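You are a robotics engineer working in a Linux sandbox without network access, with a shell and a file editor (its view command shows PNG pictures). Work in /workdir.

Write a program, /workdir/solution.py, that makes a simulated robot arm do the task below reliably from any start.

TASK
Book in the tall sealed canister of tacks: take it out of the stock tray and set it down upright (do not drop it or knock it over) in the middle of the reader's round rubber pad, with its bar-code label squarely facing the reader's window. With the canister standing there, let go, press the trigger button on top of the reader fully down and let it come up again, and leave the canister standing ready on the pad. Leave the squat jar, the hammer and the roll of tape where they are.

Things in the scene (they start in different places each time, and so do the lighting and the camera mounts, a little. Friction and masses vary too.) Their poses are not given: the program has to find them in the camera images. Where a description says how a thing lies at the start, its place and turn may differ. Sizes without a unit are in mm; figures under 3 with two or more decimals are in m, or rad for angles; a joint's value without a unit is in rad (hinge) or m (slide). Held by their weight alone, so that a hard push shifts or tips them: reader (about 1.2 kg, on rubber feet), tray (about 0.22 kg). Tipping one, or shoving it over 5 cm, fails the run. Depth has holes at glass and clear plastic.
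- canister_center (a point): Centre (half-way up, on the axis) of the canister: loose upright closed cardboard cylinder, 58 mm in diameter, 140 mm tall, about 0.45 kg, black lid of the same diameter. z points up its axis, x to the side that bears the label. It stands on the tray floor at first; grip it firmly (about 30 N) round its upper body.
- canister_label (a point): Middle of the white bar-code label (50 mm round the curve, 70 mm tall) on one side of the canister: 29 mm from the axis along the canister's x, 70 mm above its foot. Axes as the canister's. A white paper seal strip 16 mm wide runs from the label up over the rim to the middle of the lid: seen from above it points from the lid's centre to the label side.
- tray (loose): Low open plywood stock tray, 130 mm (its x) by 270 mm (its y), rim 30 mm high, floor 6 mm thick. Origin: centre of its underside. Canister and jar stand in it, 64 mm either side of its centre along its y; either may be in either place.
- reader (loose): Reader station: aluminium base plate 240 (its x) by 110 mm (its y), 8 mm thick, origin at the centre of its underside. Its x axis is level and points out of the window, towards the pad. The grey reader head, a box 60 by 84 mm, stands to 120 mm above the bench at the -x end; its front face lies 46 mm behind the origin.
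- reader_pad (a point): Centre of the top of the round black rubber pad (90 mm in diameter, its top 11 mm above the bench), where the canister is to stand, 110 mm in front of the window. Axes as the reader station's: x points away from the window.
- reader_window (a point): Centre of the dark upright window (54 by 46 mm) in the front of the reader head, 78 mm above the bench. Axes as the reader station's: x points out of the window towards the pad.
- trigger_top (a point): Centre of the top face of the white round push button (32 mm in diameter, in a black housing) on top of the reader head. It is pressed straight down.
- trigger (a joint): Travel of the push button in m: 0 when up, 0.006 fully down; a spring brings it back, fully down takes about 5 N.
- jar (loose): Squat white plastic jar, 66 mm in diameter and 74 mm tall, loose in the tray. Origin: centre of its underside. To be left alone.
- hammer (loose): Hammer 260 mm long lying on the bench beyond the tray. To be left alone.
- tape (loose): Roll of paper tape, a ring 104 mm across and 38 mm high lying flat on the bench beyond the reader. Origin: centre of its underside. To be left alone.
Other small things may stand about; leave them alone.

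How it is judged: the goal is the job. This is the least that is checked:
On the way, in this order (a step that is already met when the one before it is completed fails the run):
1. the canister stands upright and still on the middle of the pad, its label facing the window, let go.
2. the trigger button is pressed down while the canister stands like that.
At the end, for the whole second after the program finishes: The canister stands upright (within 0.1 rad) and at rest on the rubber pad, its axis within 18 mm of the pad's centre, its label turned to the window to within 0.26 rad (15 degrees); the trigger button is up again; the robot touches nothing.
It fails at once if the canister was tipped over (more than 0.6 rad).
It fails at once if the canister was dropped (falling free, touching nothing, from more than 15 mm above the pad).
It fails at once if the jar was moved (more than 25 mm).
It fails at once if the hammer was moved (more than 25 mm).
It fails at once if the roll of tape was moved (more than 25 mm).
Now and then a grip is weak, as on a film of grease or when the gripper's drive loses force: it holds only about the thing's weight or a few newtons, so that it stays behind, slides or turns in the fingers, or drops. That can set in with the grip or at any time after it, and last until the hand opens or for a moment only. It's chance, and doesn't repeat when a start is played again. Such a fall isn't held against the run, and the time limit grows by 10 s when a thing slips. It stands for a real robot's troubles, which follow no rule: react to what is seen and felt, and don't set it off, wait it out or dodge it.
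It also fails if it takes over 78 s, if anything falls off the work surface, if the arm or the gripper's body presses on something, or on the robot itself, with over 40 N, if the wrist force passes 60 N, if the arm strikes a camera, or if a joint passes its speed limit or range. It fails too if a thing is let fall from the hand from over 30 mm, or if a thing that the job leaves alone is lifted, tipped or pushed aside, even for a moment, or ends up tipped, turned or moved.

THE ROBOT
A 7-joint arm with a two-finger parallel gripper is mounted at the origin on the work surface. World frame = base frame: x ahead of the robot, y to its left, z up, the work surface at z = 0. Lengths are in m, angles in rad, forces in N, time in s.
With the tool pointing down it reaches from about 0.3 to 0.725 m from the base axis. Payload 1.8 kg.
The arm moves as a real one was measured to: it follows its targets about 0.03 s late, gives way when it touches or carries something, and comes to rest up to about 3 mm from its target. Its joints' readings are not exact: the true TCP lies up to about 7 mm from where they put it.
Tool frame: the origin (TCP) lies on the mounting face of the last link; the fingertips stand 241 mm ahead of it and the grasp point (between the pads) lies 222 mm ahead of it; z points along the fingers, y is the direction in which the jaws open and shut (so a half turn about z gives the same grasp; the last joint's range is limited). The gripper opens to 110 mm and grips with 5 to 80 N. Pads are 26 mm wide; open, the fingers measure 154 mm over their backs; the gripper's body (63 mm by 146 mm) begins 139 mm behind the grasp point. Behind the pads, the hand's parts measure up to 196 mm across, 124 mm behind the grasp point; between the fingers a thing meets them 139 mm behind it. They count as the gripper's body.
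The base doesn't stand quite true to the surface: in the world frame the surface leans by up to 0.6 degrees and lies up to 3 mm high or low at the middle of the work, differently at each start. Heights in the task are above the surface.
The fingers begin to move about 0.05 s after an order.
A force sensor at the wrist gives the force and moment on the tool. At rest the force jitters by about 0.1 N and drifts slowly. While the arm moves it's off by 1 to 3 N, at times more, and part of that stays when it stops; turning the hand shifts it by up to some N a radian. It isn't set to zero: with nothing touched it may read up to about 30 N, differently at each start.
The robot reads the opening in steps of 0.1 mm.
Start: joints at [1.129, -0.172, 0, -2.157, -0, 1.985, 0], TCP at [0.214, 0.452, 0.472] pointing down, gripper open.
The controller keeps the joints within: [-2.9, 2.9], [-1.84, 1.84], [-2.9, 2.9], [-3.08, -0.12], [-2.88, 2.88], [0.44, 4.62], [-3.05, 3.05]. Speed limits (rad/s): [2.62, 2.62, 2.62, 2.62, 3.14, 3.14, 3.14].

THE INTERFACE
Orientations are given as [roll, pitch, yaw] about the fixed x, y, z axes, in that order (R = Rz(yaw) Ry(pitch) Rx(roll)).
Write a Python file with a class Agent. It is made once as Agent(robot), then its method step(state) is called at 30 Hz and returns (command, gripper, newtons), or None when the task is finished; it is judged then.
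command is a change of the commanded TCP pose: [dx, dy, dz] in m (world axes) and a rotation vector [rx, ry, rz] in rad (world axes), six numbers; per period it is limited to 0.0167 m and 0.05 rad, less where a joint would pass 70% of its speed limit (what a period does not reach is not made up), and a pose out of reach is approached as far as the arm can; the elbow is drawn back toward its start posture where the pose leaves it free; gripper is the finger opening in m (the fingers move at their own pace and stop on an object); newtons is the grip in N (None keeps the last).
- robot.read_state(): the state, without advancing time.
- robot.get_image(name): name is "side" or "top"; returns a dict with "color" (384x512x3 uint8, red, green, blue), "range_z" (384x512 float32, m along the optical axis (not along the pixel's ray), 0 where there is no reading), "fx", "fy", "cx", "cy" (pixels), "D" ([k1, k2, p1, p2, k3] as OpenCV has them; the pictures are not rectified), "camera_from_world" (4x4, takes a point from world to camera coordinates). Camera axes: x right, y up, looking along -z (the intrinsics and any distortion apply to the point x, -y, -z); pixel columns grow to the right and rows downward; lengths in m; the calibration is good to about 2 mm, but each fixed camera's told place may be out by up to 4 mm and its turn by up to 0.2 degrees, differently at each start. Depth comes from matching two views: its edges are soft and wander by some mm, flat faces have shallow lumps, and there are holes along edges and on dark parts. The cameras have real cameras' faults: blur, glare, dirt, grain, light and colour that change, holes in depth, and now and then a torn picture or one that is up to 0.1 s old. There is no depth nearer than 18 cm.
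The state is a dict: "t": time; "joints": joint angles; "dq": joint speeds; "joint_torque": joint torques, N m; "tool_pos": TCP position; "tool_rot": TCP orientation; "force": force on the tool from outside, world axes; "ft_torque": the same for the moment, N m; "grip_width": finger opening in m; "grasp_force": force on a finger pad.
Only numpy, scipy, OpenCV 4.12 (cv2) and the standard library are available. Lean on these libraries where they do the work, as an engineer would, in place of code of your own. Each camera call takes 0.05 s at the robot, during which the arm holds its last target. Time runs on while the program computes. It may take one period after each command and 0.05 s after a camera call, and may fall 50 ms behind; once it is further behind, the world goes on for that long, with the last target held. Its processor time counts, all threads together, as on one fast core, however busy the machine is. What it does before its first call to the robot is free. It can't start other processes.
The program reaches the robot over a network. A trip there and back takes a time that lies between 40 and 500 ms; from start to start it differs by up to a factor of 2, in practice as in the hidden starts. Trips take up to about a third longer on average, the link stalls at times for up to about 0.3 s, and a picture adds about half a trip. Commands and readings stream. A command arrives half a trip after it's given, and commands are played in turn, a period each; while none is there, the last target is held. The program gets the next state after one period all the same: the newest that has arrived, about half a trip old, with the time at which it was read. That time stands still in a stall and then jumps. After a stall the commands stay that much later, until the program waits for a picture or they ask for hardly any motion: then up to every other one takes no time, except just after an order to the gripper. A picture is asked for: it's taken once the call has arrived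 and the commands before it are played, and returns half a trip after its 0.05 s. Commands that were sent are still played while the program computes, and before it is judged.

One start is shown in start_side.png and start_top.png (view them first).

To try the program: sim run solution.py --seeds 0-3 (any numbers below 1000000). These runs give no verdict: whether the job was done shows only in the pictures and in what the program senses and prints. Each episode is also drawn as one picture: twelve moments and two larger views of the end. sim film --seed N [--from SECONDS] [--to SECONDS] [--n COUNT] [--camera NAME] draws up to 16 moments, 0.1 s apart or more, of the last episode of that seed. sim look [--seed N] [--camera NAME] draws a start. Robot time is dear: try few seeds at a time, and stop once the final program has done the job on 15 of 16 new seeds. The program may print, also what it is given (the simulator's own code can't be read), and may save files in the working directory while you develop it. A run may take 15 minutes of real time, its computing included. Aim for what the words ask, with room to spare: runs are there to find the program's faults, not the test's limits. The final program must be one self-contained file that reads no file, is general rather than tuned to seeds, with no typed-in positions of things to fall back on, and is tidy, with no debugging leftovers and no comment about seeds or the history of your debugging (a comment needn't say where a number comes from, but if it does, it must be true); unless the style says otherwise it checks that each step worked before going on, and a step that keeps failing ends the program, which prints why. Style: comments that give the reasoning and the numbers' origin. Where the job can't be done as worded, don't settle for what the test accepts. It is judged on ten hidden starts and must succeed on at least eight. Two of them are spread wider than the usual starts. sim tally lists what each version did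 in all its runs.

View /workdir/start_side.png

View /workdir/start_top.png

```bash
cd /workdir; ls -la; sim --help; sim run --help; sim look --help; sim film --help; nproc; python3 -V
```

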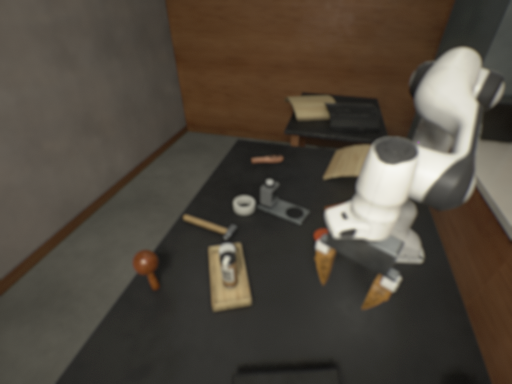

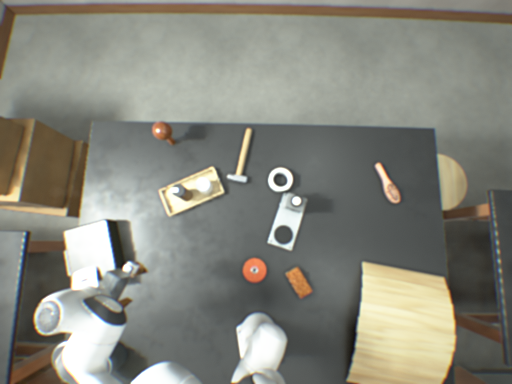

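```text
total 424
drwxr-xr-x  3 agent agent   4096 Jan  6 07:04 .
drwxr-xr-x 23 root  root    4096 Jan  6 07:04 ..
drwxr-xr-x  2 agent agent   4096 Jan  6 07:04 pics
-rw-r--r--  1 agent agent 201155 Jan  1  1970 start_side.png
-rw-r--r--  1 agent agent 216577 Jan  1  1970 start_top.png
usage: sim [-h] {run,look,film,tally} ...

positional arguments:
  {run,look,film,tally}

options:
  -h, --help            show this help message and exit
usage: sim run [-h] [--seeds SEEDS] [--film] program

positional arguments:
  program

options:
  -h, --help     show this help message and exit
  --seeds SEEDS
  --film
usage: sim look [-h] [--seed SEED] [--camera CAMERA]

options:
  -h, --help       show this help message and exit
  --seed SEED
  --camera CAMERA
usage: sim film [-h] [--seed SEED] [--from START] [--to STOP] [--n N]
                [--camera CAMERA]

options:
  -h, --help       show this help message and exit
  --seed SEED
  --from START
  --to STOP
  --n N
  --camera CAMERA
4
Python 3.13.15
```

```bash
cd /workdir; mkdir -p dev data; cat > dev/probe.py <<'E'
import numpy as np, pickle, time, os
class Agent:
    def __init__(s, robot):
        s.r=robot
    def step(s, st):
        out=[]
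        for i in range(4):
            for n in ("top","side"):
                t=s.r.read_state()['t']
                out.append((n,t,s.r.get_image(n)))
        print(st, [round(o[1],2) for o in out])
        k=len([f for f in os.listdir('/workdir/data') if f.startswith('p')])
        pickle.dump((st,out),open('/workdir/data/p%d_%d.pkl'%(k,os.getpid()),'wb'))
        return None
E
time sim run dev/probe.py --seeds 0-5; ls data pics; sim tally
```

```text
seed 0: ran (3.16 s)
  peaks (forces smoothed over 0.04 s; joint_speed as a share of its limit): {'wrist_N': 0.05, 'joint_speed': 0.0}
  printed:
    {'t': 0.0, 'joints': array([ 1.12899832e+00, -1.72795695e-01,  2.77151796e-06, -2.15928339e+00,
           -2.54914944e-05,  1.98441586e+00,  2.74829583e-06]), 'dq': array([-1.44959994e-03, -7.97533351e-04, -1.15919439e-03,  3.22592041e-04,
            7.30898165e-04,  2.35820959e-03,  9.73232579e-05]), 'joint_torque': array([ -0.07613952, -27.58458524,  -0.22075124,  26.01391236,
             0.72527877,   2.97746566,  -0.07009125]), 'tool_pos': array([0.21349658, 0.45138672, 0.47170306]), 'tool_rot': array([3.14156885e+00, 2.07183828e-03, 1.12900855e+00]), 'force': array([  6.07959272,  11.83830441, -19.8389401 ]), 'ft_torque': array([ 0.28113619, -0.35799211, -0.13042968]), 'grasp_force': 0.0, 'grip_width': 0.110476} [0.0, 0.17, 0.4, 0.63, 0.86, 1.1, 1.35, 1.57]
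seed 1: ran (3.02 s)
  peaks (forces smoothed over 0.04 s; joint_speed as a share of its limit): {'wrist_N': 0.03, 'joint_speed': 0.0}
  printed:
    {'t': 0.0, 'joints': array([ 1.12900020e+00, -1.72787188e-01,  3.42610601e-07, -2.15927836e+00,
           -3.03695063e-05,  1.98441919e+00, -9.15089904e-07]), 'dq': array([-1.24182747e-03, -8.40848950e-05,  1.66357664e-03,  1.02931303e-03,
            7.80864094e-04,  1.10489979e-03,  5.17608036e-04]), 'joint_torque': array([ -0.20817483, -27.31551642,  -0.37394633,  26.07865575,
             0.72613506,   3.00743898,  -0.07039476]), 'tool_pos': array([0.2134982 , 0.45138869, 0.47170148]), 'tool_rot': array([3.14156481e+00, 2.07198002e-03, 1.12901366e+00]), 'force': array([  1.80528002, -11.17648085,  -5.11278943]), 'ft_torque': array([-0.11710913,  0.03498028, -0.14315071]), 'grasp_force': 0.0, 'grip_width': 0.110476} [0.0, 0.15, 0.36, 0.57, 0.8, 1.0, 1.21, 1.43]
seed 2: ran (3.68 s)
  peaks (forces smoothed over 0.04 s; joint_speed as a share of its limit): {'wrist_N': 0.04, 'joint_speed': 0.0}
  printed:
    {'t': 0.0, 'joints': array([ 1.12900251e+00, -1.72795550e-01,  1.54116335e-06, -2.15928529e+00,
           -2.57195937e-05,  1.98442246e+00,  4.28474142e-07]), 'dq': array([ 8.94167760e-04,  4.64186249e-04,  5.97607715e-04, -1.47808256e-03,
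            6.26191805e-04,  7.08685688e-04,  4.86530493e-07]), 'joint_torque': array([ -0.0435818 , -27.64436256,  -0.18835331,  26.00025143,
             0.72797698,   2.9714187 ,  -0.07639937]), 'tool_pos': array([0.21349543, 0.45138767, 0.47170267]), 'tool_rot': array([3.14156886e+00, 2.06728583e-03, 1.12901393e+00]), 'force': array([ -0.45318463,  -4.34881547, -16.99614914]), 'ft_torque': array([ 0.16977536,  0.22717634, -0.06467317]), 'grasp_force': 0.0, 'grip_width': 0.110476} [0.0, 0.21, 0.52, 0.79, 1.1, 1.4, 1.68, 1.98]
seed 3: ran (3.95 s)
  peaks (forces smoothed over 0.04 s; joint_speed as a share of its limit): {'wrist_N': 0.08, 'joint_speed': 0.0}
  printed:
    {'t': 0.0, 'joints': array([ 1.12900098e+00, -1.72795738e-01, -1.12374227e-05, -2.15928573e+00,
           -1.23469381e-05,  1.98442013e+00,  9.01927935e-07]), 'dq': array([ 5.25051080e-05,  7.10963148e-04, -1.11613826e-04, -6.84031177e-04,
            6.16401858e-05, -6.48786555e-04,  8.55943446e-05]), 'joint_torque': array([  0.21376627, -27.63625429,   0.10790609,  25.99524482,
             0.74220193,   2.97521297,  -0.07019008]), 'tool_pos': array([0.21350117, 0.45138457, 0.47170235]), 'tool_rot': array([3.14158329e+00, 2.06986086e-03, 1.12899398e+00]), 'force': array([ 5.55450889, -0.08357977,  0.39909465]), 'ft_torque': array([-0.00212353, -0.0785515 , -0.04367731]), 'grasp_force': 0.0, 'grip_width': 0.110476} [0.0, 0.24, 0.57, 0.87, 1.23, 1.57, 1.89, 2.23]
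seed 4: ran (3.36 s, 0.07 s of it while the program computed)
  peaks (forces smoothed over 0.04 s; joint_speed as a share of its limit): {'wrist_N': 0.04, 'joint_speed': 0.0}
  printed:
    {'t': 0.0, 'joints': array([ 1.12900073e+00, -1.72786783e-01,  9.83595175e-07, -2.15927590e+00,
           -2.72029153e-05,  1.98441818e+00, -2.97785570e-06]), 'dq': array([-0.00036646, -0.00077594, -0.0009104 ,  0.00023849,  0.00042638,
           -0.00027231, -0.00015934]), 'joint_torque': array([ -0.13395233, -27.32448632,  -0.29681002,  26.07371177,
             0.72396064,   3.01359282,  -0.07821476]), 'tool_pos': array([0.21349765, 0.4513894 , 0.47170235]), 'tool_rot': array([3.14156760e+00, 2.07094183e-03, 1.12901561e+00]), 'force': array([-13.75446436,  -1.09468144,  -4.19254392]), 'ft_torque': array([ 0.03004817,  0.41457487, -0.14751565]), 'grasp_force': 0.0, 'grip_width': 0.110476} [0.0, 0.17, 0.42, 0.66, 0.93, 1.18, 1.43, 1.68]
seed 5: ran (4.03 s)
  peaks (forces smoothed over 0.04 s; joint_speed as a share of its limit): {'wrist_N': 0.05, 'joint_speed': 0.0}
  printed:
    {'t': 0.0, 'joints': array([ 1.12900118e+00, -1.72798153e-01,  6.91967555e-07, -2.15928862e+00,
           -2.54292722e-05,  1.98441804e+00, -3.47885221e-06]), 'dq': array([-0.00070034, -0.00144127,  0.00022517, -0.0002568 ,  0.00056923,
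           -0.00175228, -0.00105621]), 'joint_torque': array([ -0.10552445, -27.66940763,  -0.25932408,  25.98754783,
             0.72000069,   2.96786878,  -0.06748513]), 'tool_pos': array([0.21349579, 0.45138589, 0.47170201]), 'tool_rot': array([3.14156928e+00, 2.07243146e-03, 1.12901556e+00]), 'force': array([  2.77277284, -13.94742004,  -2.70408518]), 'ft_torque': array([-0.83283905, -0.27562355,  0.59064754]), 'grasp_force': 0.0, 'grip_width': 0.110476} [0.0, 0.22, 0.57, 0.91, 1.26, 1.59, 1.92, 2.29]
6 run
data:
p0_883.pkl
p1_886.pkl
p2_885.pkl
p3_888.pkl
p4_2287.pkl
p5_2290.pkl

pics:
version 1, dev/probe.py: 6 runs, on seeds 0-5; peak wrist force 0 N, highest fall 0 mm, largest shift of a thing to be left alone 0 mm
The program as it stands hasn't run.

real	0m24.379s
user	0m0.033s
sys	0m0.021s
```

```bash
cd /workdir; cat > dev/v.py <<'E'
import pickle,glob,numpy as np,cv2
np.set_printoptions(precision=4,suppress=True)
T=[];S=[]
for f in sorted(glob.glob('data/p*.pkl')):
    st,out=pickle.load(open(f,'rb'))
    for n,t,im in out[:2]:
        M=np.linalg.inv(im['camera_from_world'])
        print(f,n,im['fx'],im['fy'],im['cx'],im['cy'],im['D'],M[:3,3],-M[:3,2])
    T.append(out[0][2]['color']);S.append(out[1][2]['color'])
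g=lambda L:np.vstack([np.hstack(L[:3]),np.hstack(L[3:6])])[...,::-1]
cv2.imwrite('pics/T.png',g(T));cv2.imwrite('pics/S.png',g(S))
print(im.keys())
E
python3 dev/v.py; python3 -c "import matplotlib"
```

View /workdir/pics/T.png

View /workdir/pics/S.png

```text
data/p0_883.pkl top 267.4285714285714 267.4285714285714 257.1 196.29999999999998 [-0.0298  0.      0.      0.      0.    ] [0.3778 0.0074 1.2364] [ 0.1568  0.0026 -0.9876]
data/p0_883.pkl side 265.8285714285714 265.8285714285714 260.5285714285714 208.4142857142857 [-0.0284  0.      0.      0.      0.    ] [0.3339 0.8701 0.8317] [ 0.1966 -0.7498 -0.6318]
data/p1_886.pkl top 267.4285714285714 267.4285714285714 257.1 196.29999999999998 [-0.0298  0.      0.      0.      0.    ] [0.373  0.0248 1.2578] [ 0.1573 -0.0011 -0.9876]
data/p1_886.pkl side 265.8285714285714 265.8285714285714 260.5285714285714 208.4142857142857 [-0.0284  0.      0.      0.      0.    ] [0.3402 0.8898 0.8396] [ 0.1872 -0.749  -0.6356]
data/p2_885.pkl top 267.4285714285714 267.4285714285714 257.1 196.29999999999998 [-0.0298  0.      0.      0.      0.    ] [0.37   0.0333 1.2587] [ 0.1618 -0.0182 -0.9866]
data/p2_885.pkl side 265.8285714285714 265.8285714285714 260.5285714285714 208.4142857142857 [-0.0284  0.      0.      0.      0.    ] [0.3275 0.886  0.8649] [ 0.2054 -0.7404 -0.64  ]
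data/p3_888.pkl top 267.4285714285714 267.4285714285714 257.1 196.29999999999998 [-0.0298  0.      0.      0.      0.    ] [0.373  0.0215 1.2568] [ 0.1407  0.0141 -0.99  ]
data/p3_888.pkl side 265.8285714285714 265.8285714285714 260.5285714285714 208.4142857142857 [-0.0284  0.      0.      0.      0.    ] [0.3052 0.8943 0.8218] [ 0.2052 -0.768  -0.6067]
data/p4_2287.pkl top 267.4285714285714 267.4285714285714 257.1 196.29999999999998 [-0.0298  0.      0.      0.      0.    ] [0.3706 0.0136 1.2647] [ 0.1615  0.0137 -0.9868]
data/p4_2287.pkl side 265.8285714285714 265.8285714285714 260.5285714285714 208.4142857142857 [-0.0284  0.      0.      0.      0.    ] [0.354  0.8644 0.8556] [ 0.1587 -0.7486 -0.6437]
data/p5_2290.pkl top 267.4285714285714 267.4285714285714 257.1 196.29999999999998 [-0.0298  0.      0.      0.      0.    ] [0.3717 0.0259 1.247 ] [ 0.1521 -0.0103 -0.9883]
data/p5_2290.pkl side 265.8285714285714 265.8285714285714 260.5285714285714 208.4142857142857 [-0.0284  0.      0.      0.      0.    ] [0.3176 0.8789 0.8494] [ 0.2024 -0.7517 -0.6277]
dict_keys(['color', 'range_z', 'fx', 'fy', 'cx', 'cy', 'D', 'camera_from_world'])
Traceback (most recent call last):
  File "<string>", line 1, in <module>
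    import matplotlib
ModuleNotFoundError: No module named 'matplotlib'
```

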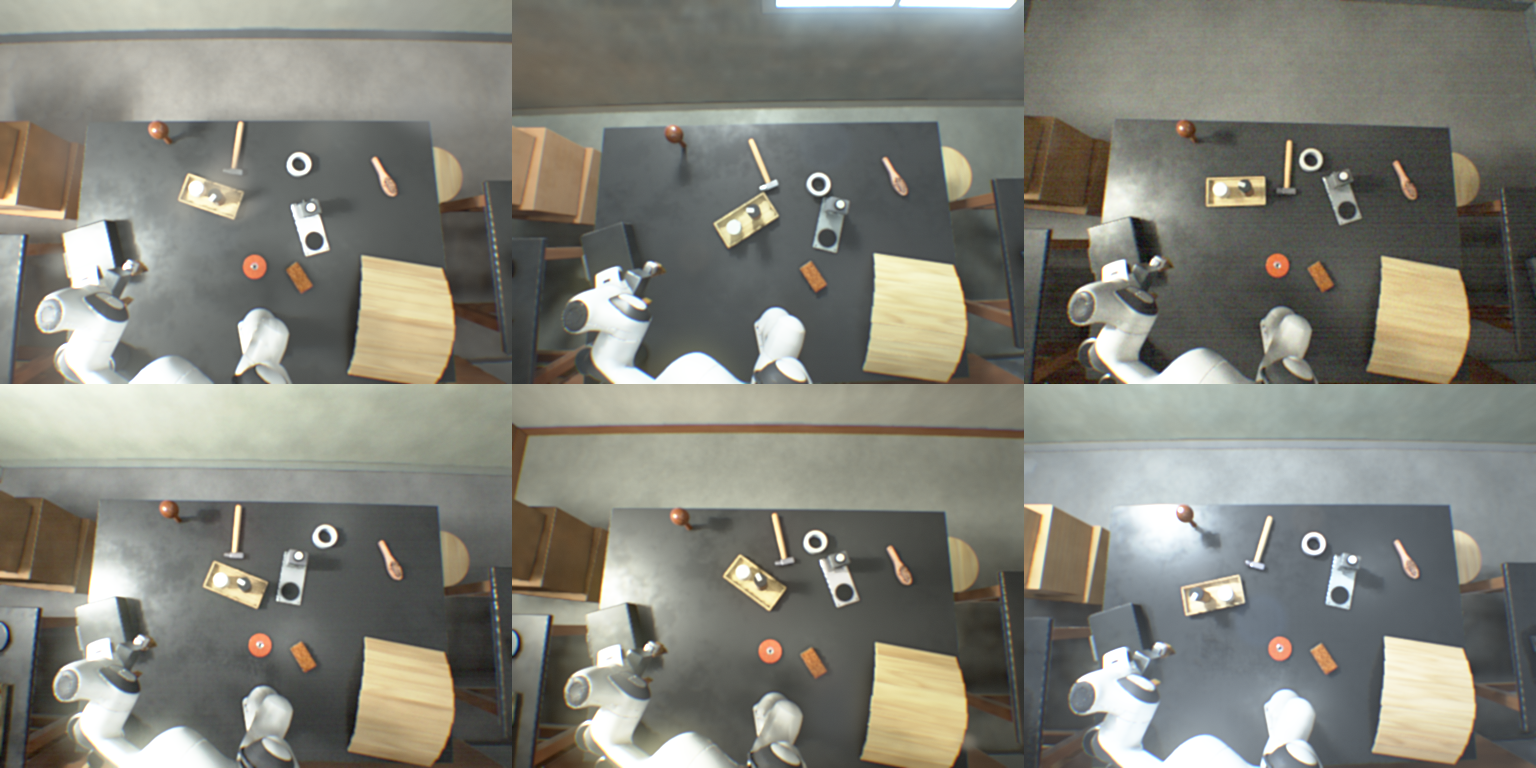

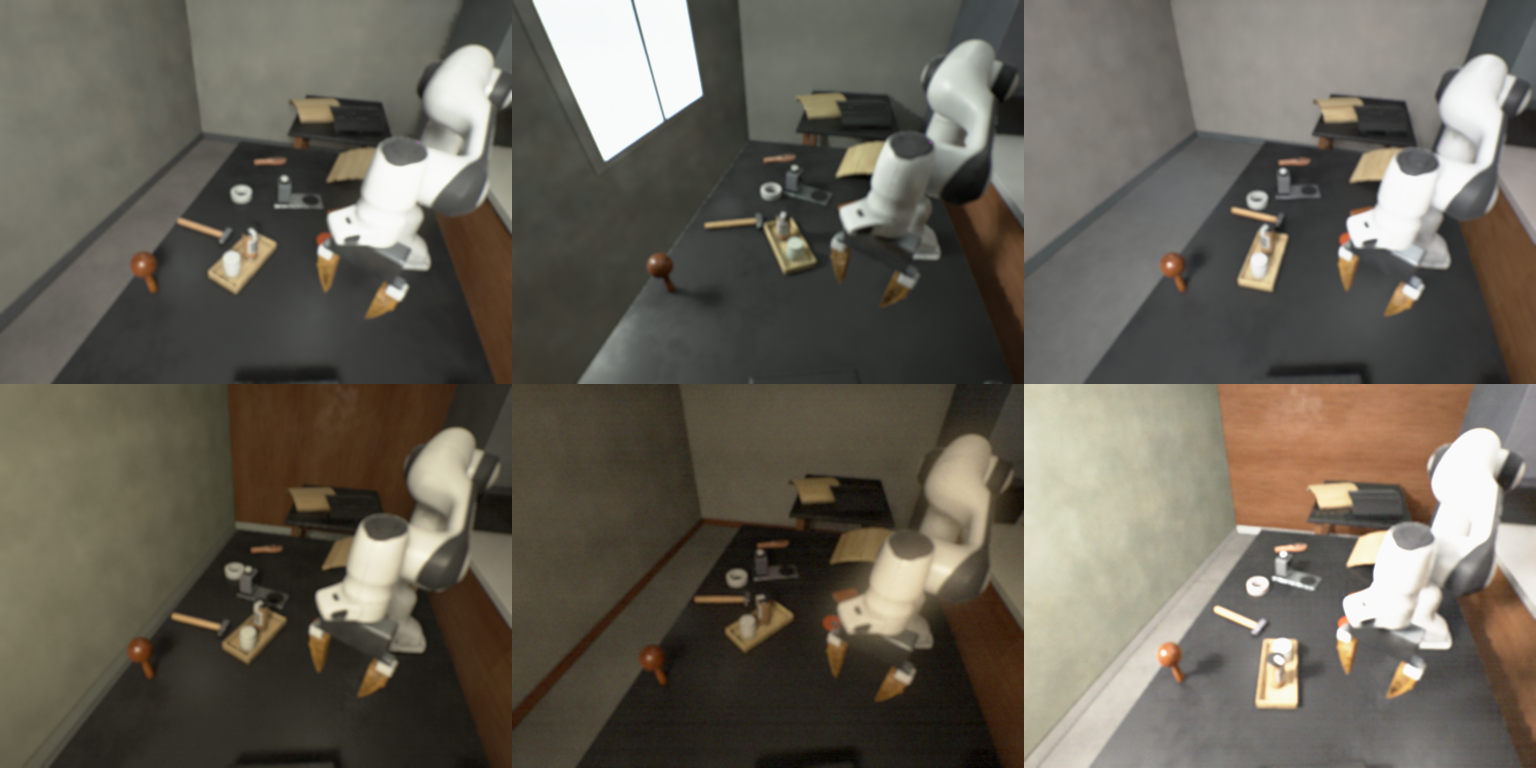

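```bash
cd /workdir; cat > dev/v2.py <<'E'
import pickle,glob,numpy as np,cv2
def cloud(im):
    K=np.array([[im['fx'],0,im['cx']],[0,im['fy'],im['cy']],[0,0,1]])
    u,v=np.meshgrid(np.arange(512.),np.arange(384.))
    n=cv2.undistortPoints(np.stack([u,v],-1).reshape(-1,1,2),K,np.array(im['D'])).reshape(384,512,2)
    z=im['range_z'];P=np.stack([n[...,0]*z,-n[...,1]*z,-z],-1)
    M=np.linalg.inv(im['camera_from_world'])
    return P@M[:3,:3].T+M[:3,3]
if __name__=='__main__':
  for cam,(r0,r1,c0,c1) in ((0,(135,265,150,360)),(1,(165,335,180,330))):
    rows=[]
    for f in sorted(glob.glob('data/p*.pkl')):
        st,out=pickle.load(open(f,'rb'))
        im=out[cam][2];W=cloud(im)
        h=cv2.applyColorMap(np.clip((W[...,2]+.02)/.18*255,0,255).astype('u1'),cv2.COLORMAP_TURBO);h[im['range_z']==0]=0
        a=np.hstack([im['color'][r0:r1,c0:c1,::-1],h[r0:r1,c0:c1]])
        rows.append(cv2.resize(a,None,fx=4,fy=4,interpolation=cv2.INTER_NEAREST))
    if cam==0:
        cv2.imwrite('pics/z0a.png',np.vstack(rows[:3]));cv2.imwrite('pics/z0b.png',np.vstack(rows[3:]))
    else: cv2.imwrite('pics/z1.png',cv2.resize(np.hstack([np.vstack(rows[:3]),np.vstack(rows[3:])]),None,fx=.75,fy=.75))
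E
python3 dev/v2.py
```

View /workdir/pics/z0a.png

View /workdir/pics/z0b.png

View /workdir/pics/z1.png

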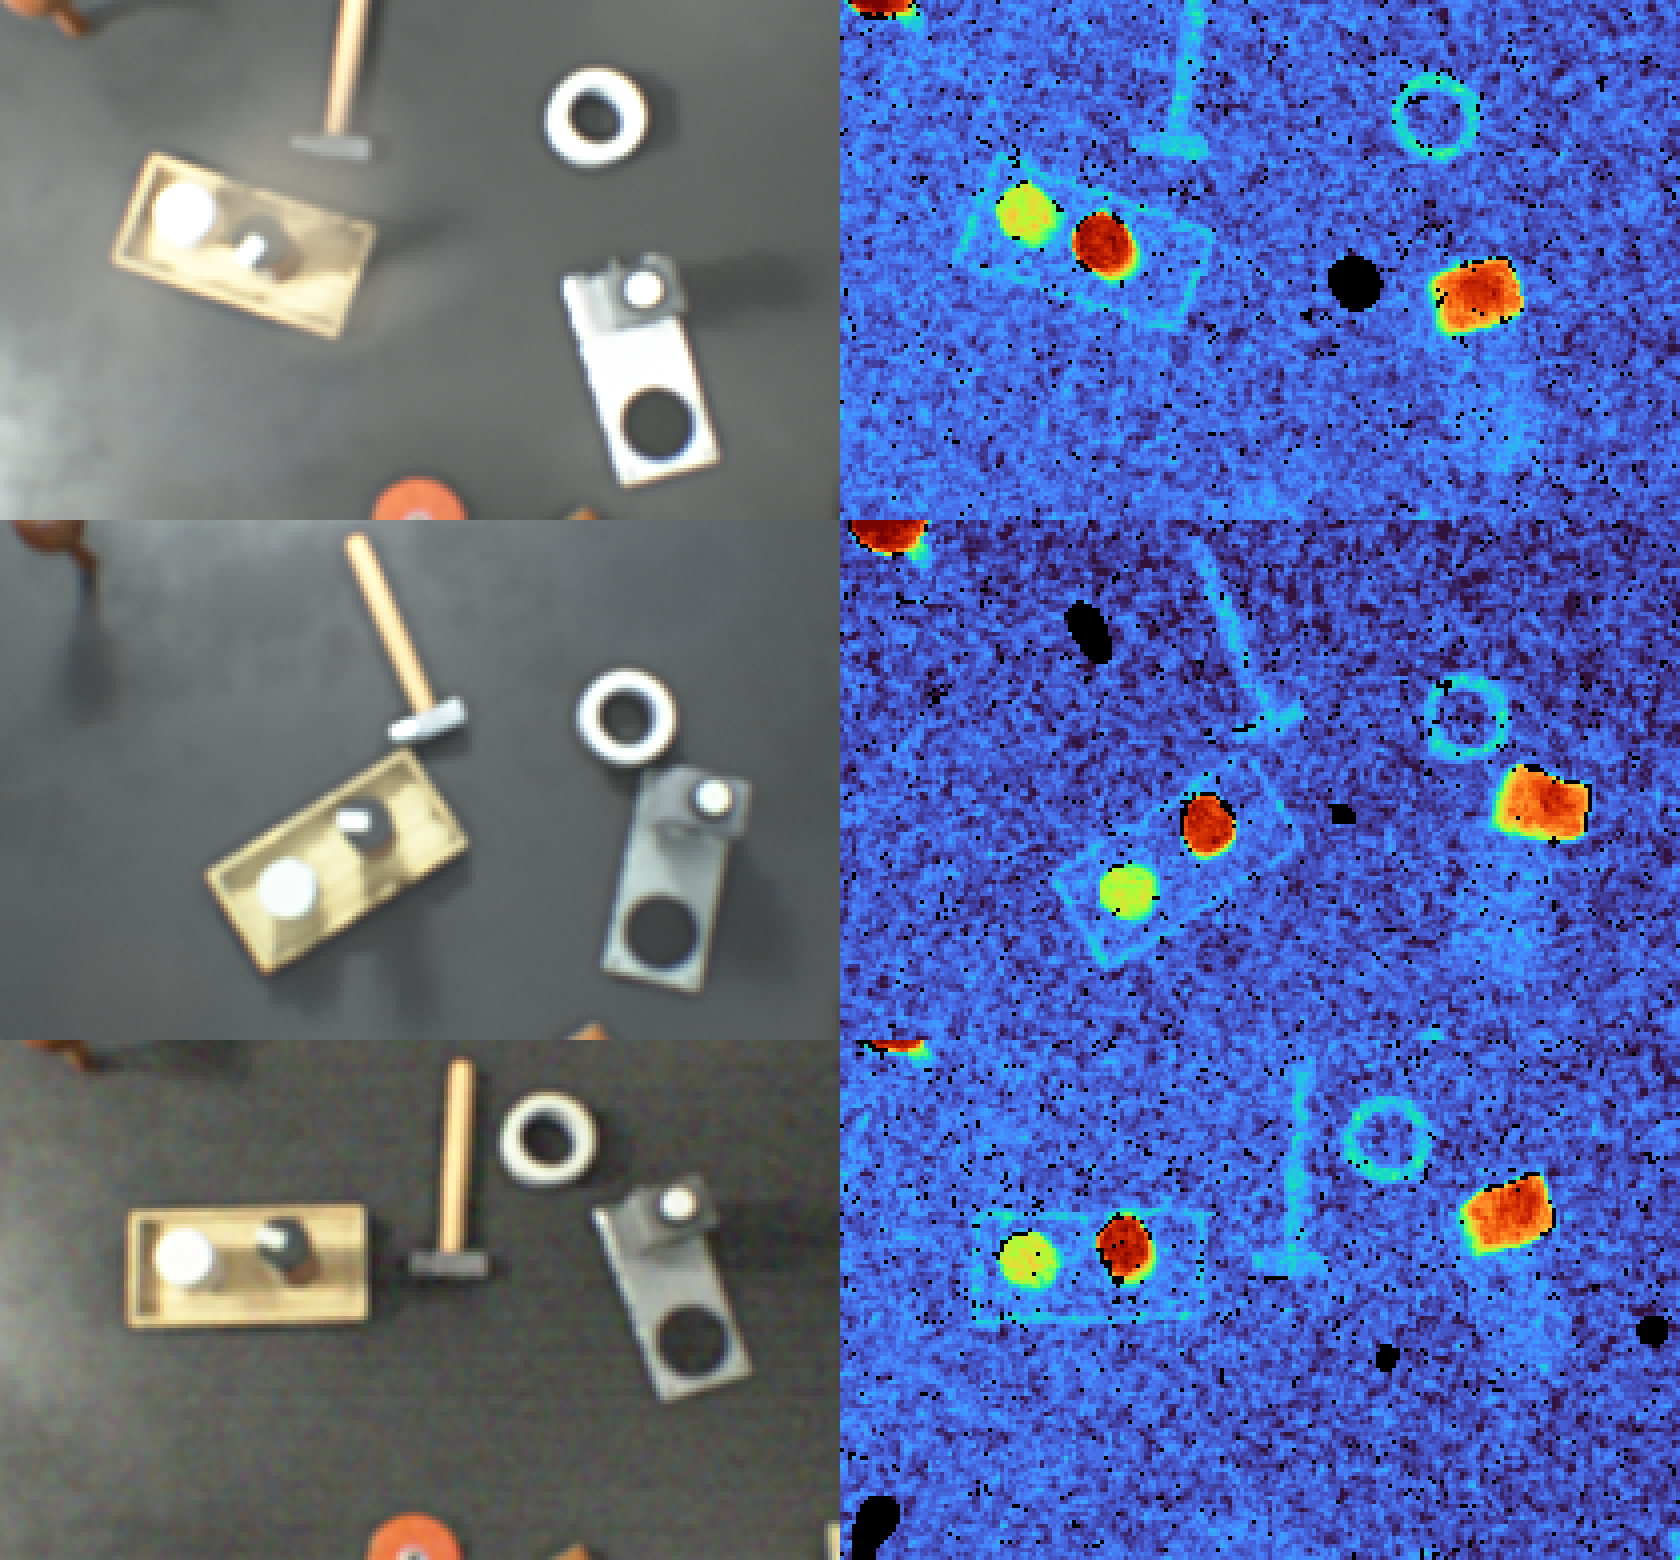

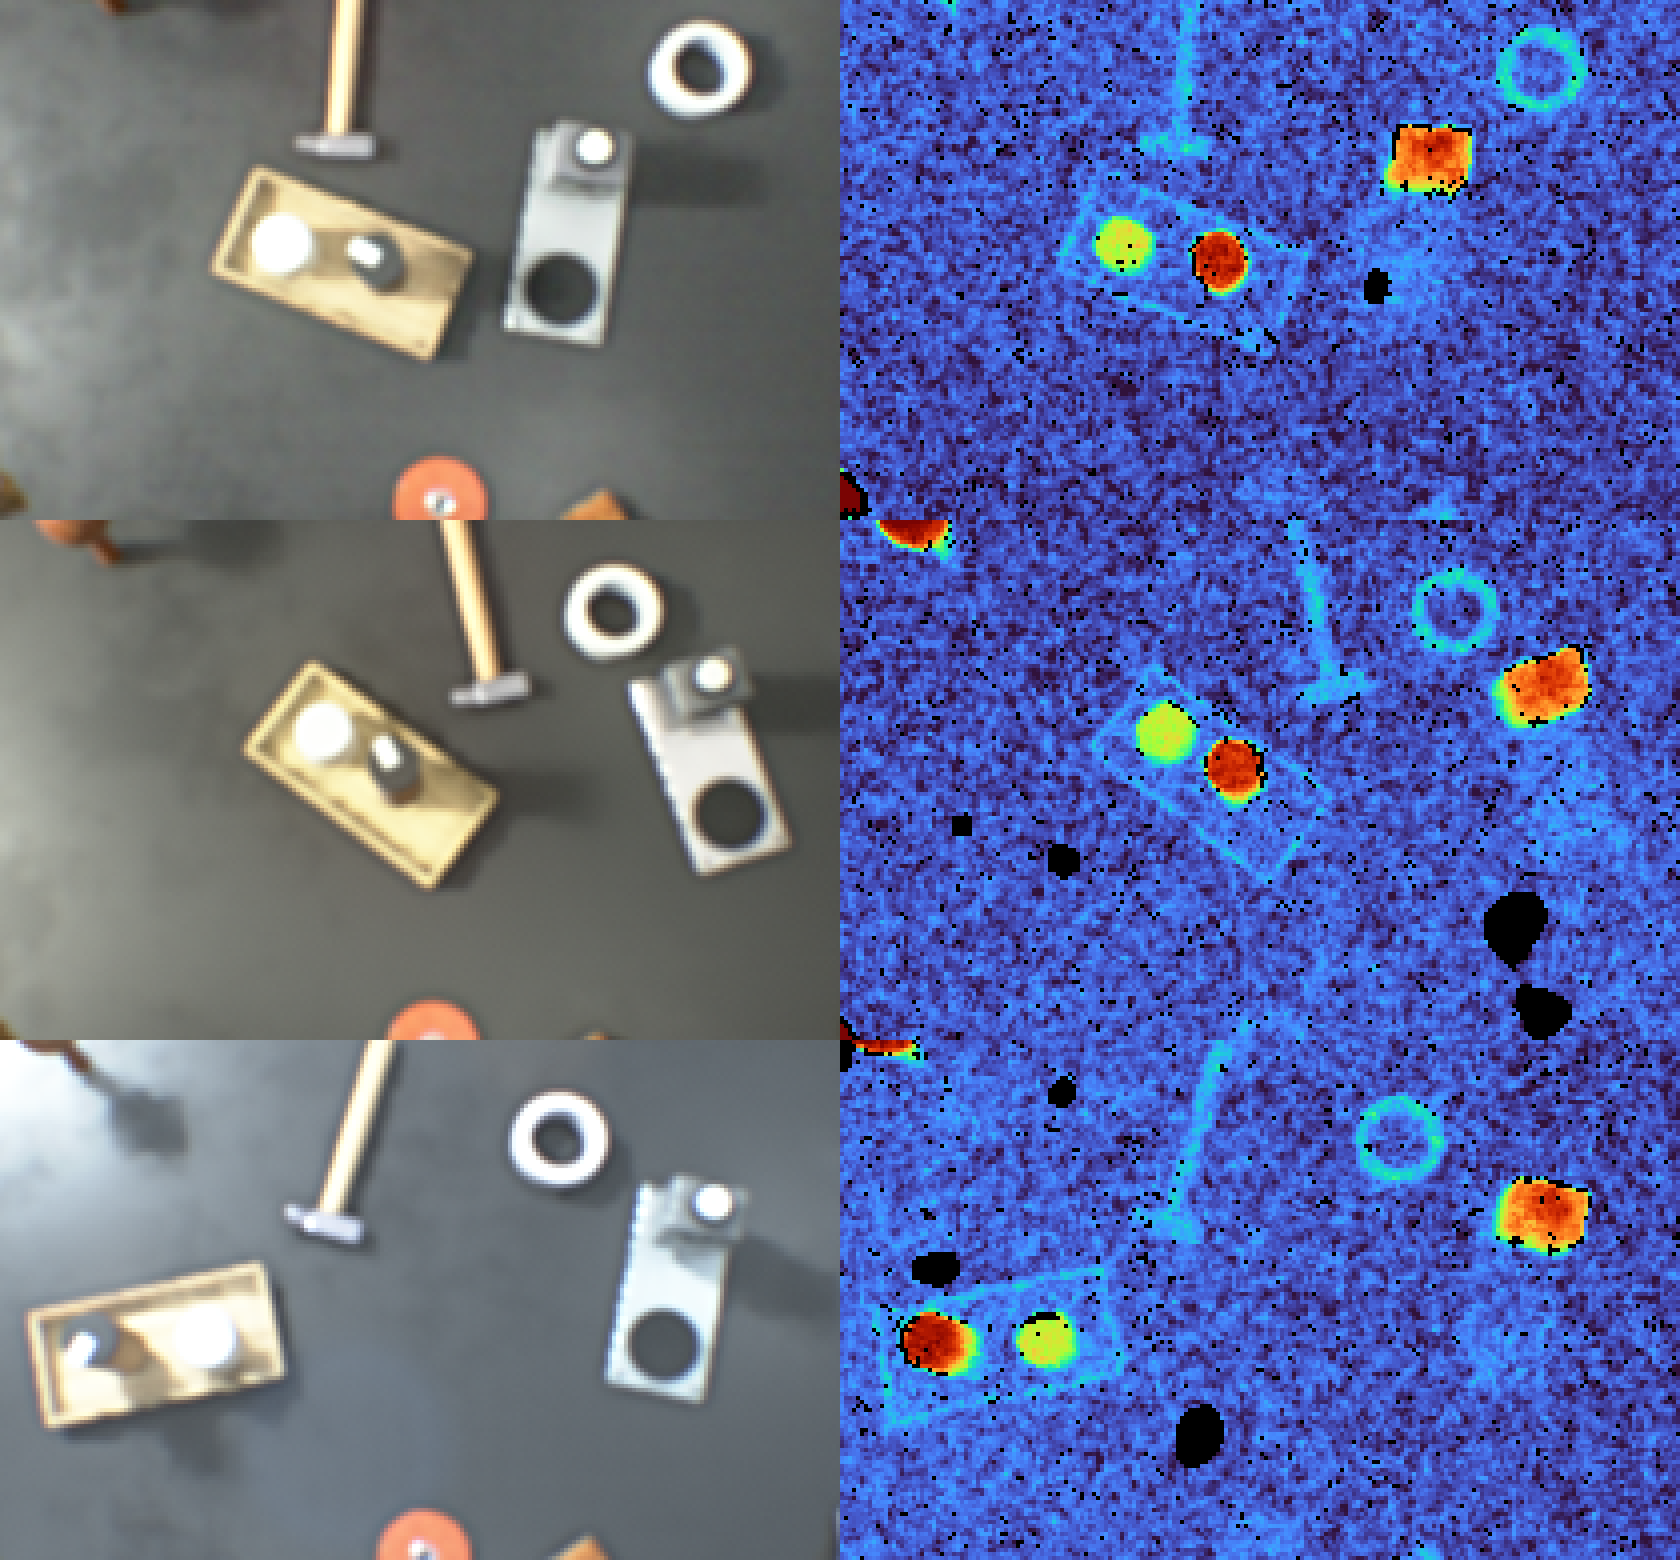

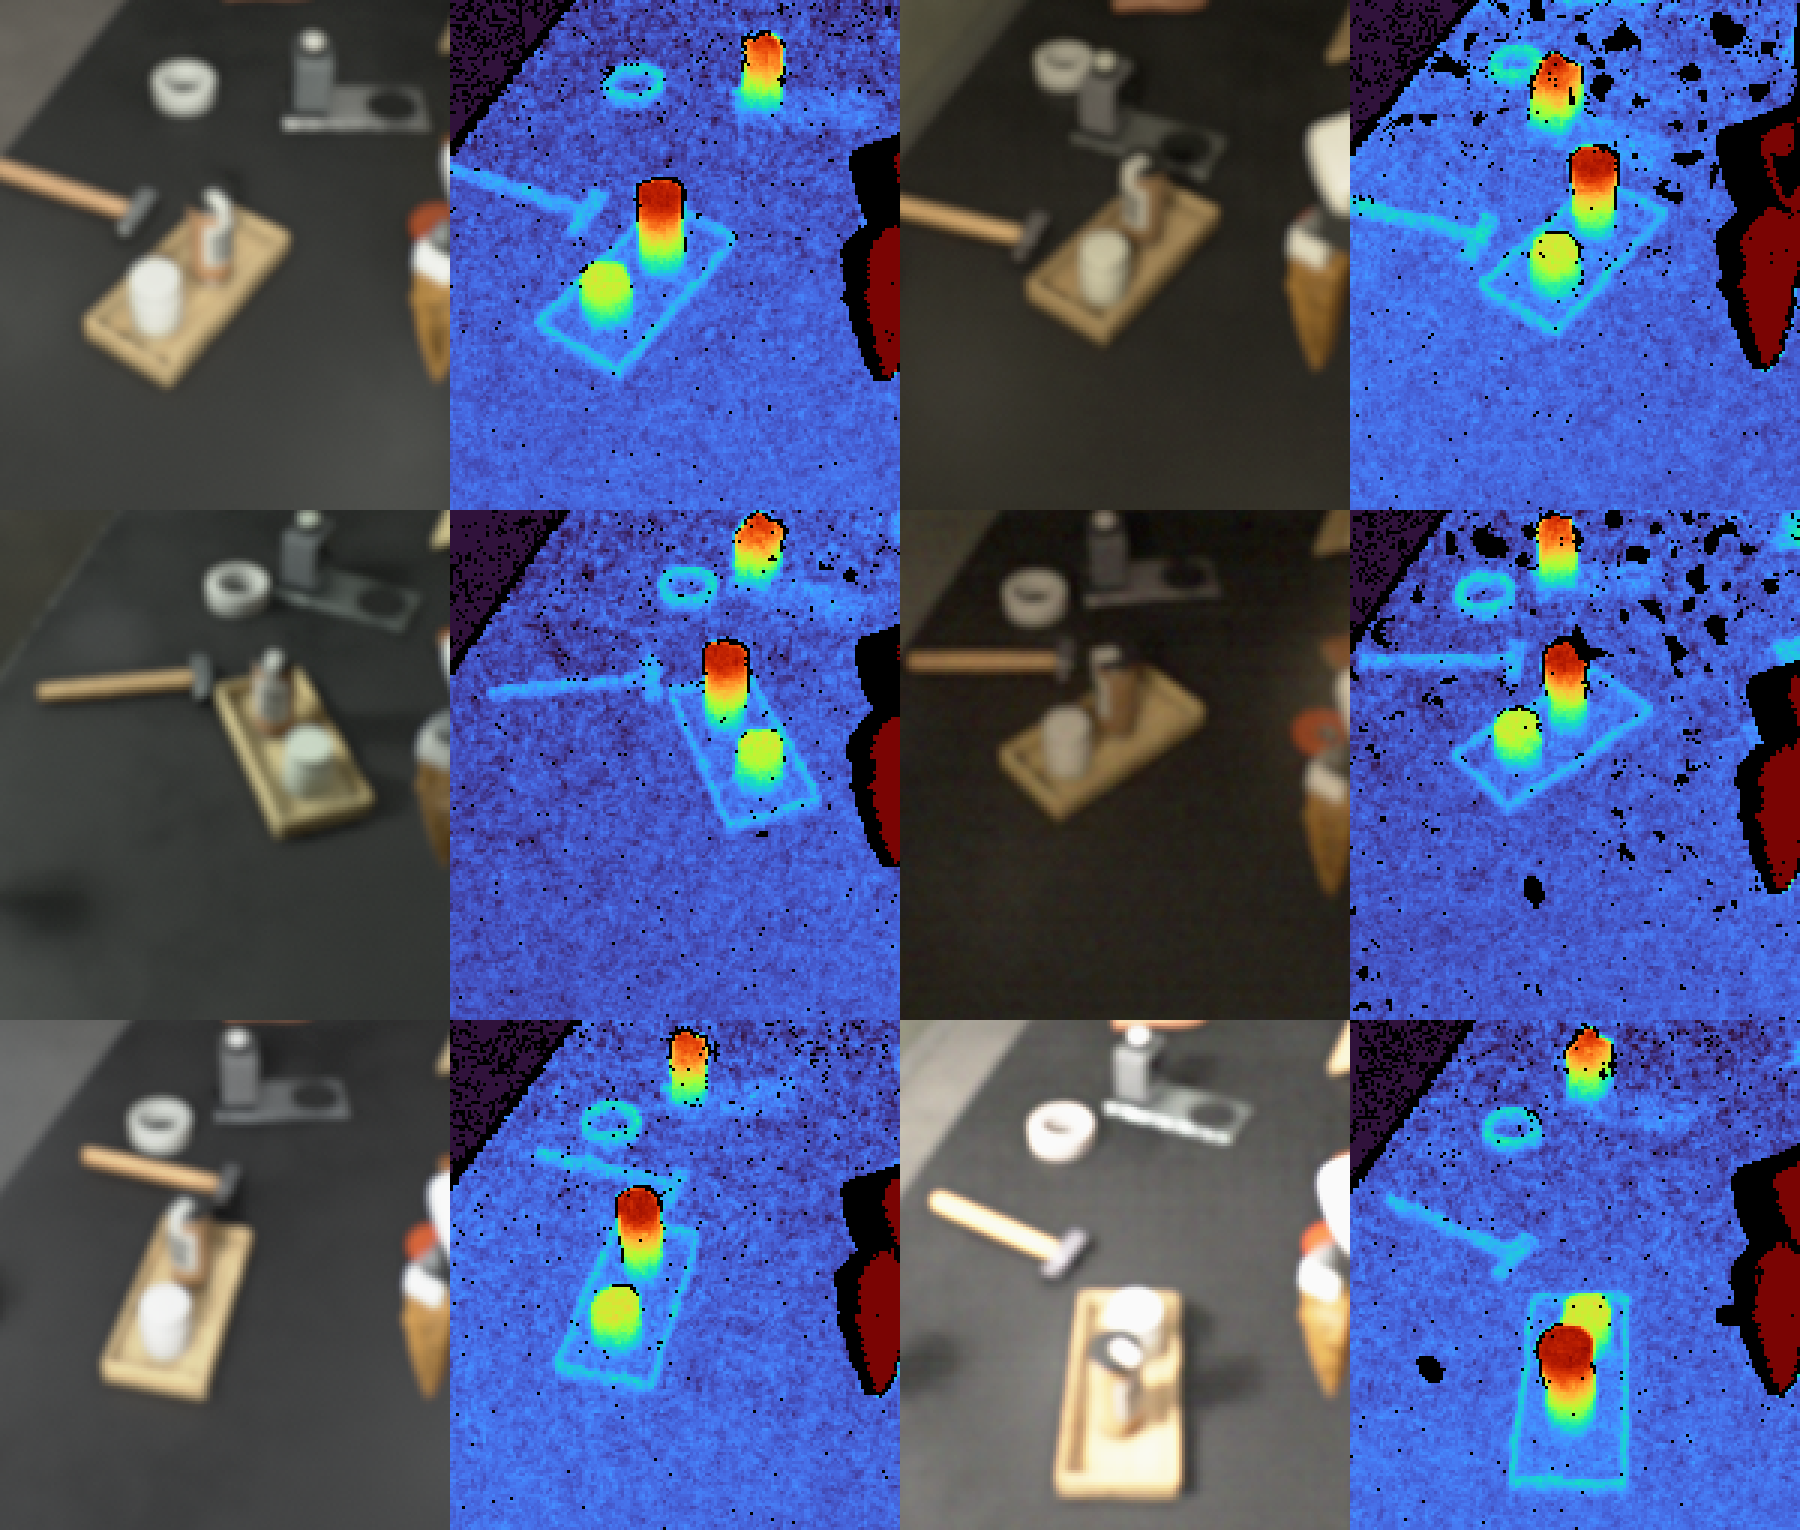

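```bash
cd /workdir; cat > dev/v3.py <<'E'
import pickle,glob,numpy as np,cv2,warnings
warnings.simplefilter('ignore')
from v2 import cloud
from scipy import ndimage as ni
np.set_printoptions(precision=4,suppress=True)
def proj(im,P):
    M=im['camera_from_world'];c=P@M[:3,:3].T+M[:3,3];x=c[...,0]/-c[...,2];y=c[...,1]/c[...,2]
    k=1+im['D'][0]*(x*x+y*y);return np.stack([im['fx']*x*k+im['cx'],im['fy']*y*k+im['cy']],-1).astype('f4')
rows=[]
for f in sorted(glob.glob('data/p*.pkl')):
    st,out=pickle.load(open(f,'rb'))
    row=[]
    for cam in (0,1):
        ims=[o[2] for o in out[cam::2]]
        Z=np.array([i['range_z'] for i in ims]);Z[Z==0]=np.nan
        C=np.array([i['color'] for i in ims]).astype('f4')
        im=dict(ims[0]);im['range_z']=np.nanmean(Z,0);W=cloud(im)
        m=(abs(W[...,2])<.02)&(W[...,0]>.2)&(W[...,0]<.8)&(abs(W[...,1])<.5)
        for it in range(3):
            A=np.c_[W[m][:,:2]-[.5,0],np.ones(m.sum())];p=np.linalg.lstsq(A,W[m][:,2],rcond=None)[0]
            h=W[...,2]-((W[...,:2]-[.5,0])@p[:2]+p[2]);m&=abs(h)<.01
        print(f,cam,p,'resid',h[m].std().round(4),'temporal',np.nanmean(np.nanstd(Z,0,ddof=1)[m]).round(4),'col',C.std(0,ddof=1)[m].mean().round(2),C[:,m].mean((1,2)).round(1))
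        l,n=ni.label((h>.105)&(h<.17)&(W[...,0]>.35)&(W[...,0]<.75)&(abs(W[...,1])<.35))
        B=[]
        for k in range(1,n+1):
            if (l==k).sum()>40:
                q=l==k;t=np.percentile(h[q],70);q&=h>t-.015;c=W[q].mean(0);B.append(c);print('    ',q.sum(),c,np.percentile(h[q],[25,50,75,95]))
        B.sort(key=lambda c:-c[1])
        if cam==0:
          for c,half in ((B[0],.06),(B[-1],.07)):
            g=np.linspace(half,-half,260);X,Y=np.meshgrid(g,g,indexing='ij');uv=proj(im,np.stack([X+c[0],Y+c[1],X*0+c[2]],-1))
            row.append(cv2.remap(C.mean(0),uv,None,cv2.INTER_CUBIC).clip(0,255).astype('u1')[...,::-1])
            row.append(cv2.applyColorMap(np.clip((cv2.remap(np.nan_to_num(h).astype('f4'),uv,None,cv2.INTER_NEAREST)-.08)/.08*255,0,255).astype('u1'),cv2.COLORMAP_TURBO))
          c0=B[0]
        else:
            u,v=proj(im,c0-[0,0,.05]).astype(int);row.append(cv2.resize(C.mean(0)[v-22:v+22,u-22:u+22],(260,260),interpolation=cv2.INTER_CUBIC).clip(0,255).astype('u1')[...,::-1])
    rows.append(np.hstack(row))
cv2.imwrite('pics/o.png',np.vstack(rows))
E
python3 dev/v3.py
```

View /workdir/pics/o.png

```text
data/p0_883.pkl 0 [-0.0011  0.0063  0.0014] resid 0.0039 temporal 0.0065 col 1.41 [122.9 122.9 122.9 125.5]
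     136 [0.557  0.1848 0.1461] [0.1407 0.1449 0.1468 0.149 ]
     198 [ 0.5042 -0.2084  0.1285] [0.1199 0.1261 0.1373 0.1448]
data/p0_883.pkl 1 [-0.003   0.0066 -0.0018] resid 0.0026 temporal 0.0044 col 0.53 [65.3 65.5 65.1 65.3]
     106 [ 0.499  -0.2013  0.1221] [0.1188 0.1231 0.1319 0.141 ]
     157 [0.5519 0.1904 0.1429] [0.1406 0.1455 0.1477 0.1492]
data/p1_886.pkl 0 [-0.0093  0.0029 -0.0028] resid 0.0039 temporal 0.0068 col 0.78 [101.4 101.4 100.3 100.6]
     223 [ 0.5083 -0.2712  0.1237] [0.1199 0.1248 0.1349 0.1437]
     122 [0.4909 0.0912 0.1414] [0.1416 0.1444 0.147  0.1492]
data/p1_886.pkl 1 [-0.0111 -0.0023 -0.0016] resid 0.0027 temporal 0.0046 col 1.47 [55.9 56.  55.8 55.8]
     116 [ 0.5111 -0.2676  0.1221] [0.1177 0.1216 0.1278 0.1398]
     136 [0.4951 0.0914 0.1398] [0.1387 0.143  0.145  0.1466]
data/p2_885.pkl 0 [ 0.0051  0.0066 -0.0002] resid 0.004 temporal 0.0068 col 3.69 [89.5 88.1 88.8 88.6]
     202 [ 0.6437 -0.2516  0.1265] [0.1195 0.1242 0.1364 0.1438]
     120 [0.5951 0.1686 0.1458] [0.1425 0.1451 0.1476 0.151 ]
data/p2_885.pkl 1 [ 0.0076  0.0072 -0.0001] resid 0.0027 temporal 0.0046 col 0.53 [69.7 69.3 69.7 69.6]
     95 [ 0.6475 -0.2344  0.1234] [0.1184 0.1229 0.1298 0.1372]
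     143 [0.5967 0.1809 0.1443] [0.14   0.1442 0.1458 0.1472]
data/p3_888.pkl 0 [ 0.0103  0.0007 -0.0044] resid 0.004 temporal 0.0068 col 1.69 [109.1 109.5 111.9 110.8]
     203 [ 0.6392 -0.1348  0.1235] [0.1193 0.1241 0.1338 0.1435]
     121 [0.5161 0.0901 0.1415] [0.1427 0.1466 0.1484 0.1517]
data/p3_888.pkl 1 [ 0.0106 -0.0015  0.0028] resid 0.0027 temporal 0.0043 col 0.75 [42.9 43.  42.9 42.9]
     117 [ 0.636  -0.1153  0.1264] [0.115  0.1197 0.1284 0.1383]
     137 [0.5158 0.106  0.1434] [0.138  0.1425 0.144  0.1465]
data/p4_2287.pkl 0 [-0.0069 -0.003  -0.0022] resid 0.004 temporal 0.0068 col 3.1 [107.8 106.2 107.3 109.3]
     205 [ 0.6541 -0.2735  0.1228] [0.118  0.1224 0.1331 0.14  ]
     129 [0.5543 0.0678 0.1392] [0.1396 0.1427 0.1451 0.1478]
data/p4_2287.pkl 1 [-0.0068 -0.0013 -0.0009] resid 0.0026 temporal 0.0044 col 2.01 [34.4 34.6 34.7 34.6]
     96 [ 0.6611 -0.2599  0.1225] [0.1178 0.1223 0.1306 0.1385]
     131 [0.5599 0.0761 0.1406] [0.1393 0.1436 0.1454 0.1481]
data/p5_2290.pkl 0 [-0.0004  0.0091 -0.0017] resid 0.0039 temporal 0.0067 col 0.5 [125.3 125.2 124.9 125.2]
     192 [ 0.6245 -0.2872  0.1233] [0.1199 0.1254 0.1354 0.1421]
data/p5_2290.pkl 1 [ 0.0007  0.0104 -0.0002] resid 0.0028 temporal 0.0046 col 1.39 [111.3 111.4 111.2 111.5]
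     94 [ 0.6311 -0.2735  0.1211] [0.1174 0.122  0.1306 0.14  ]
```

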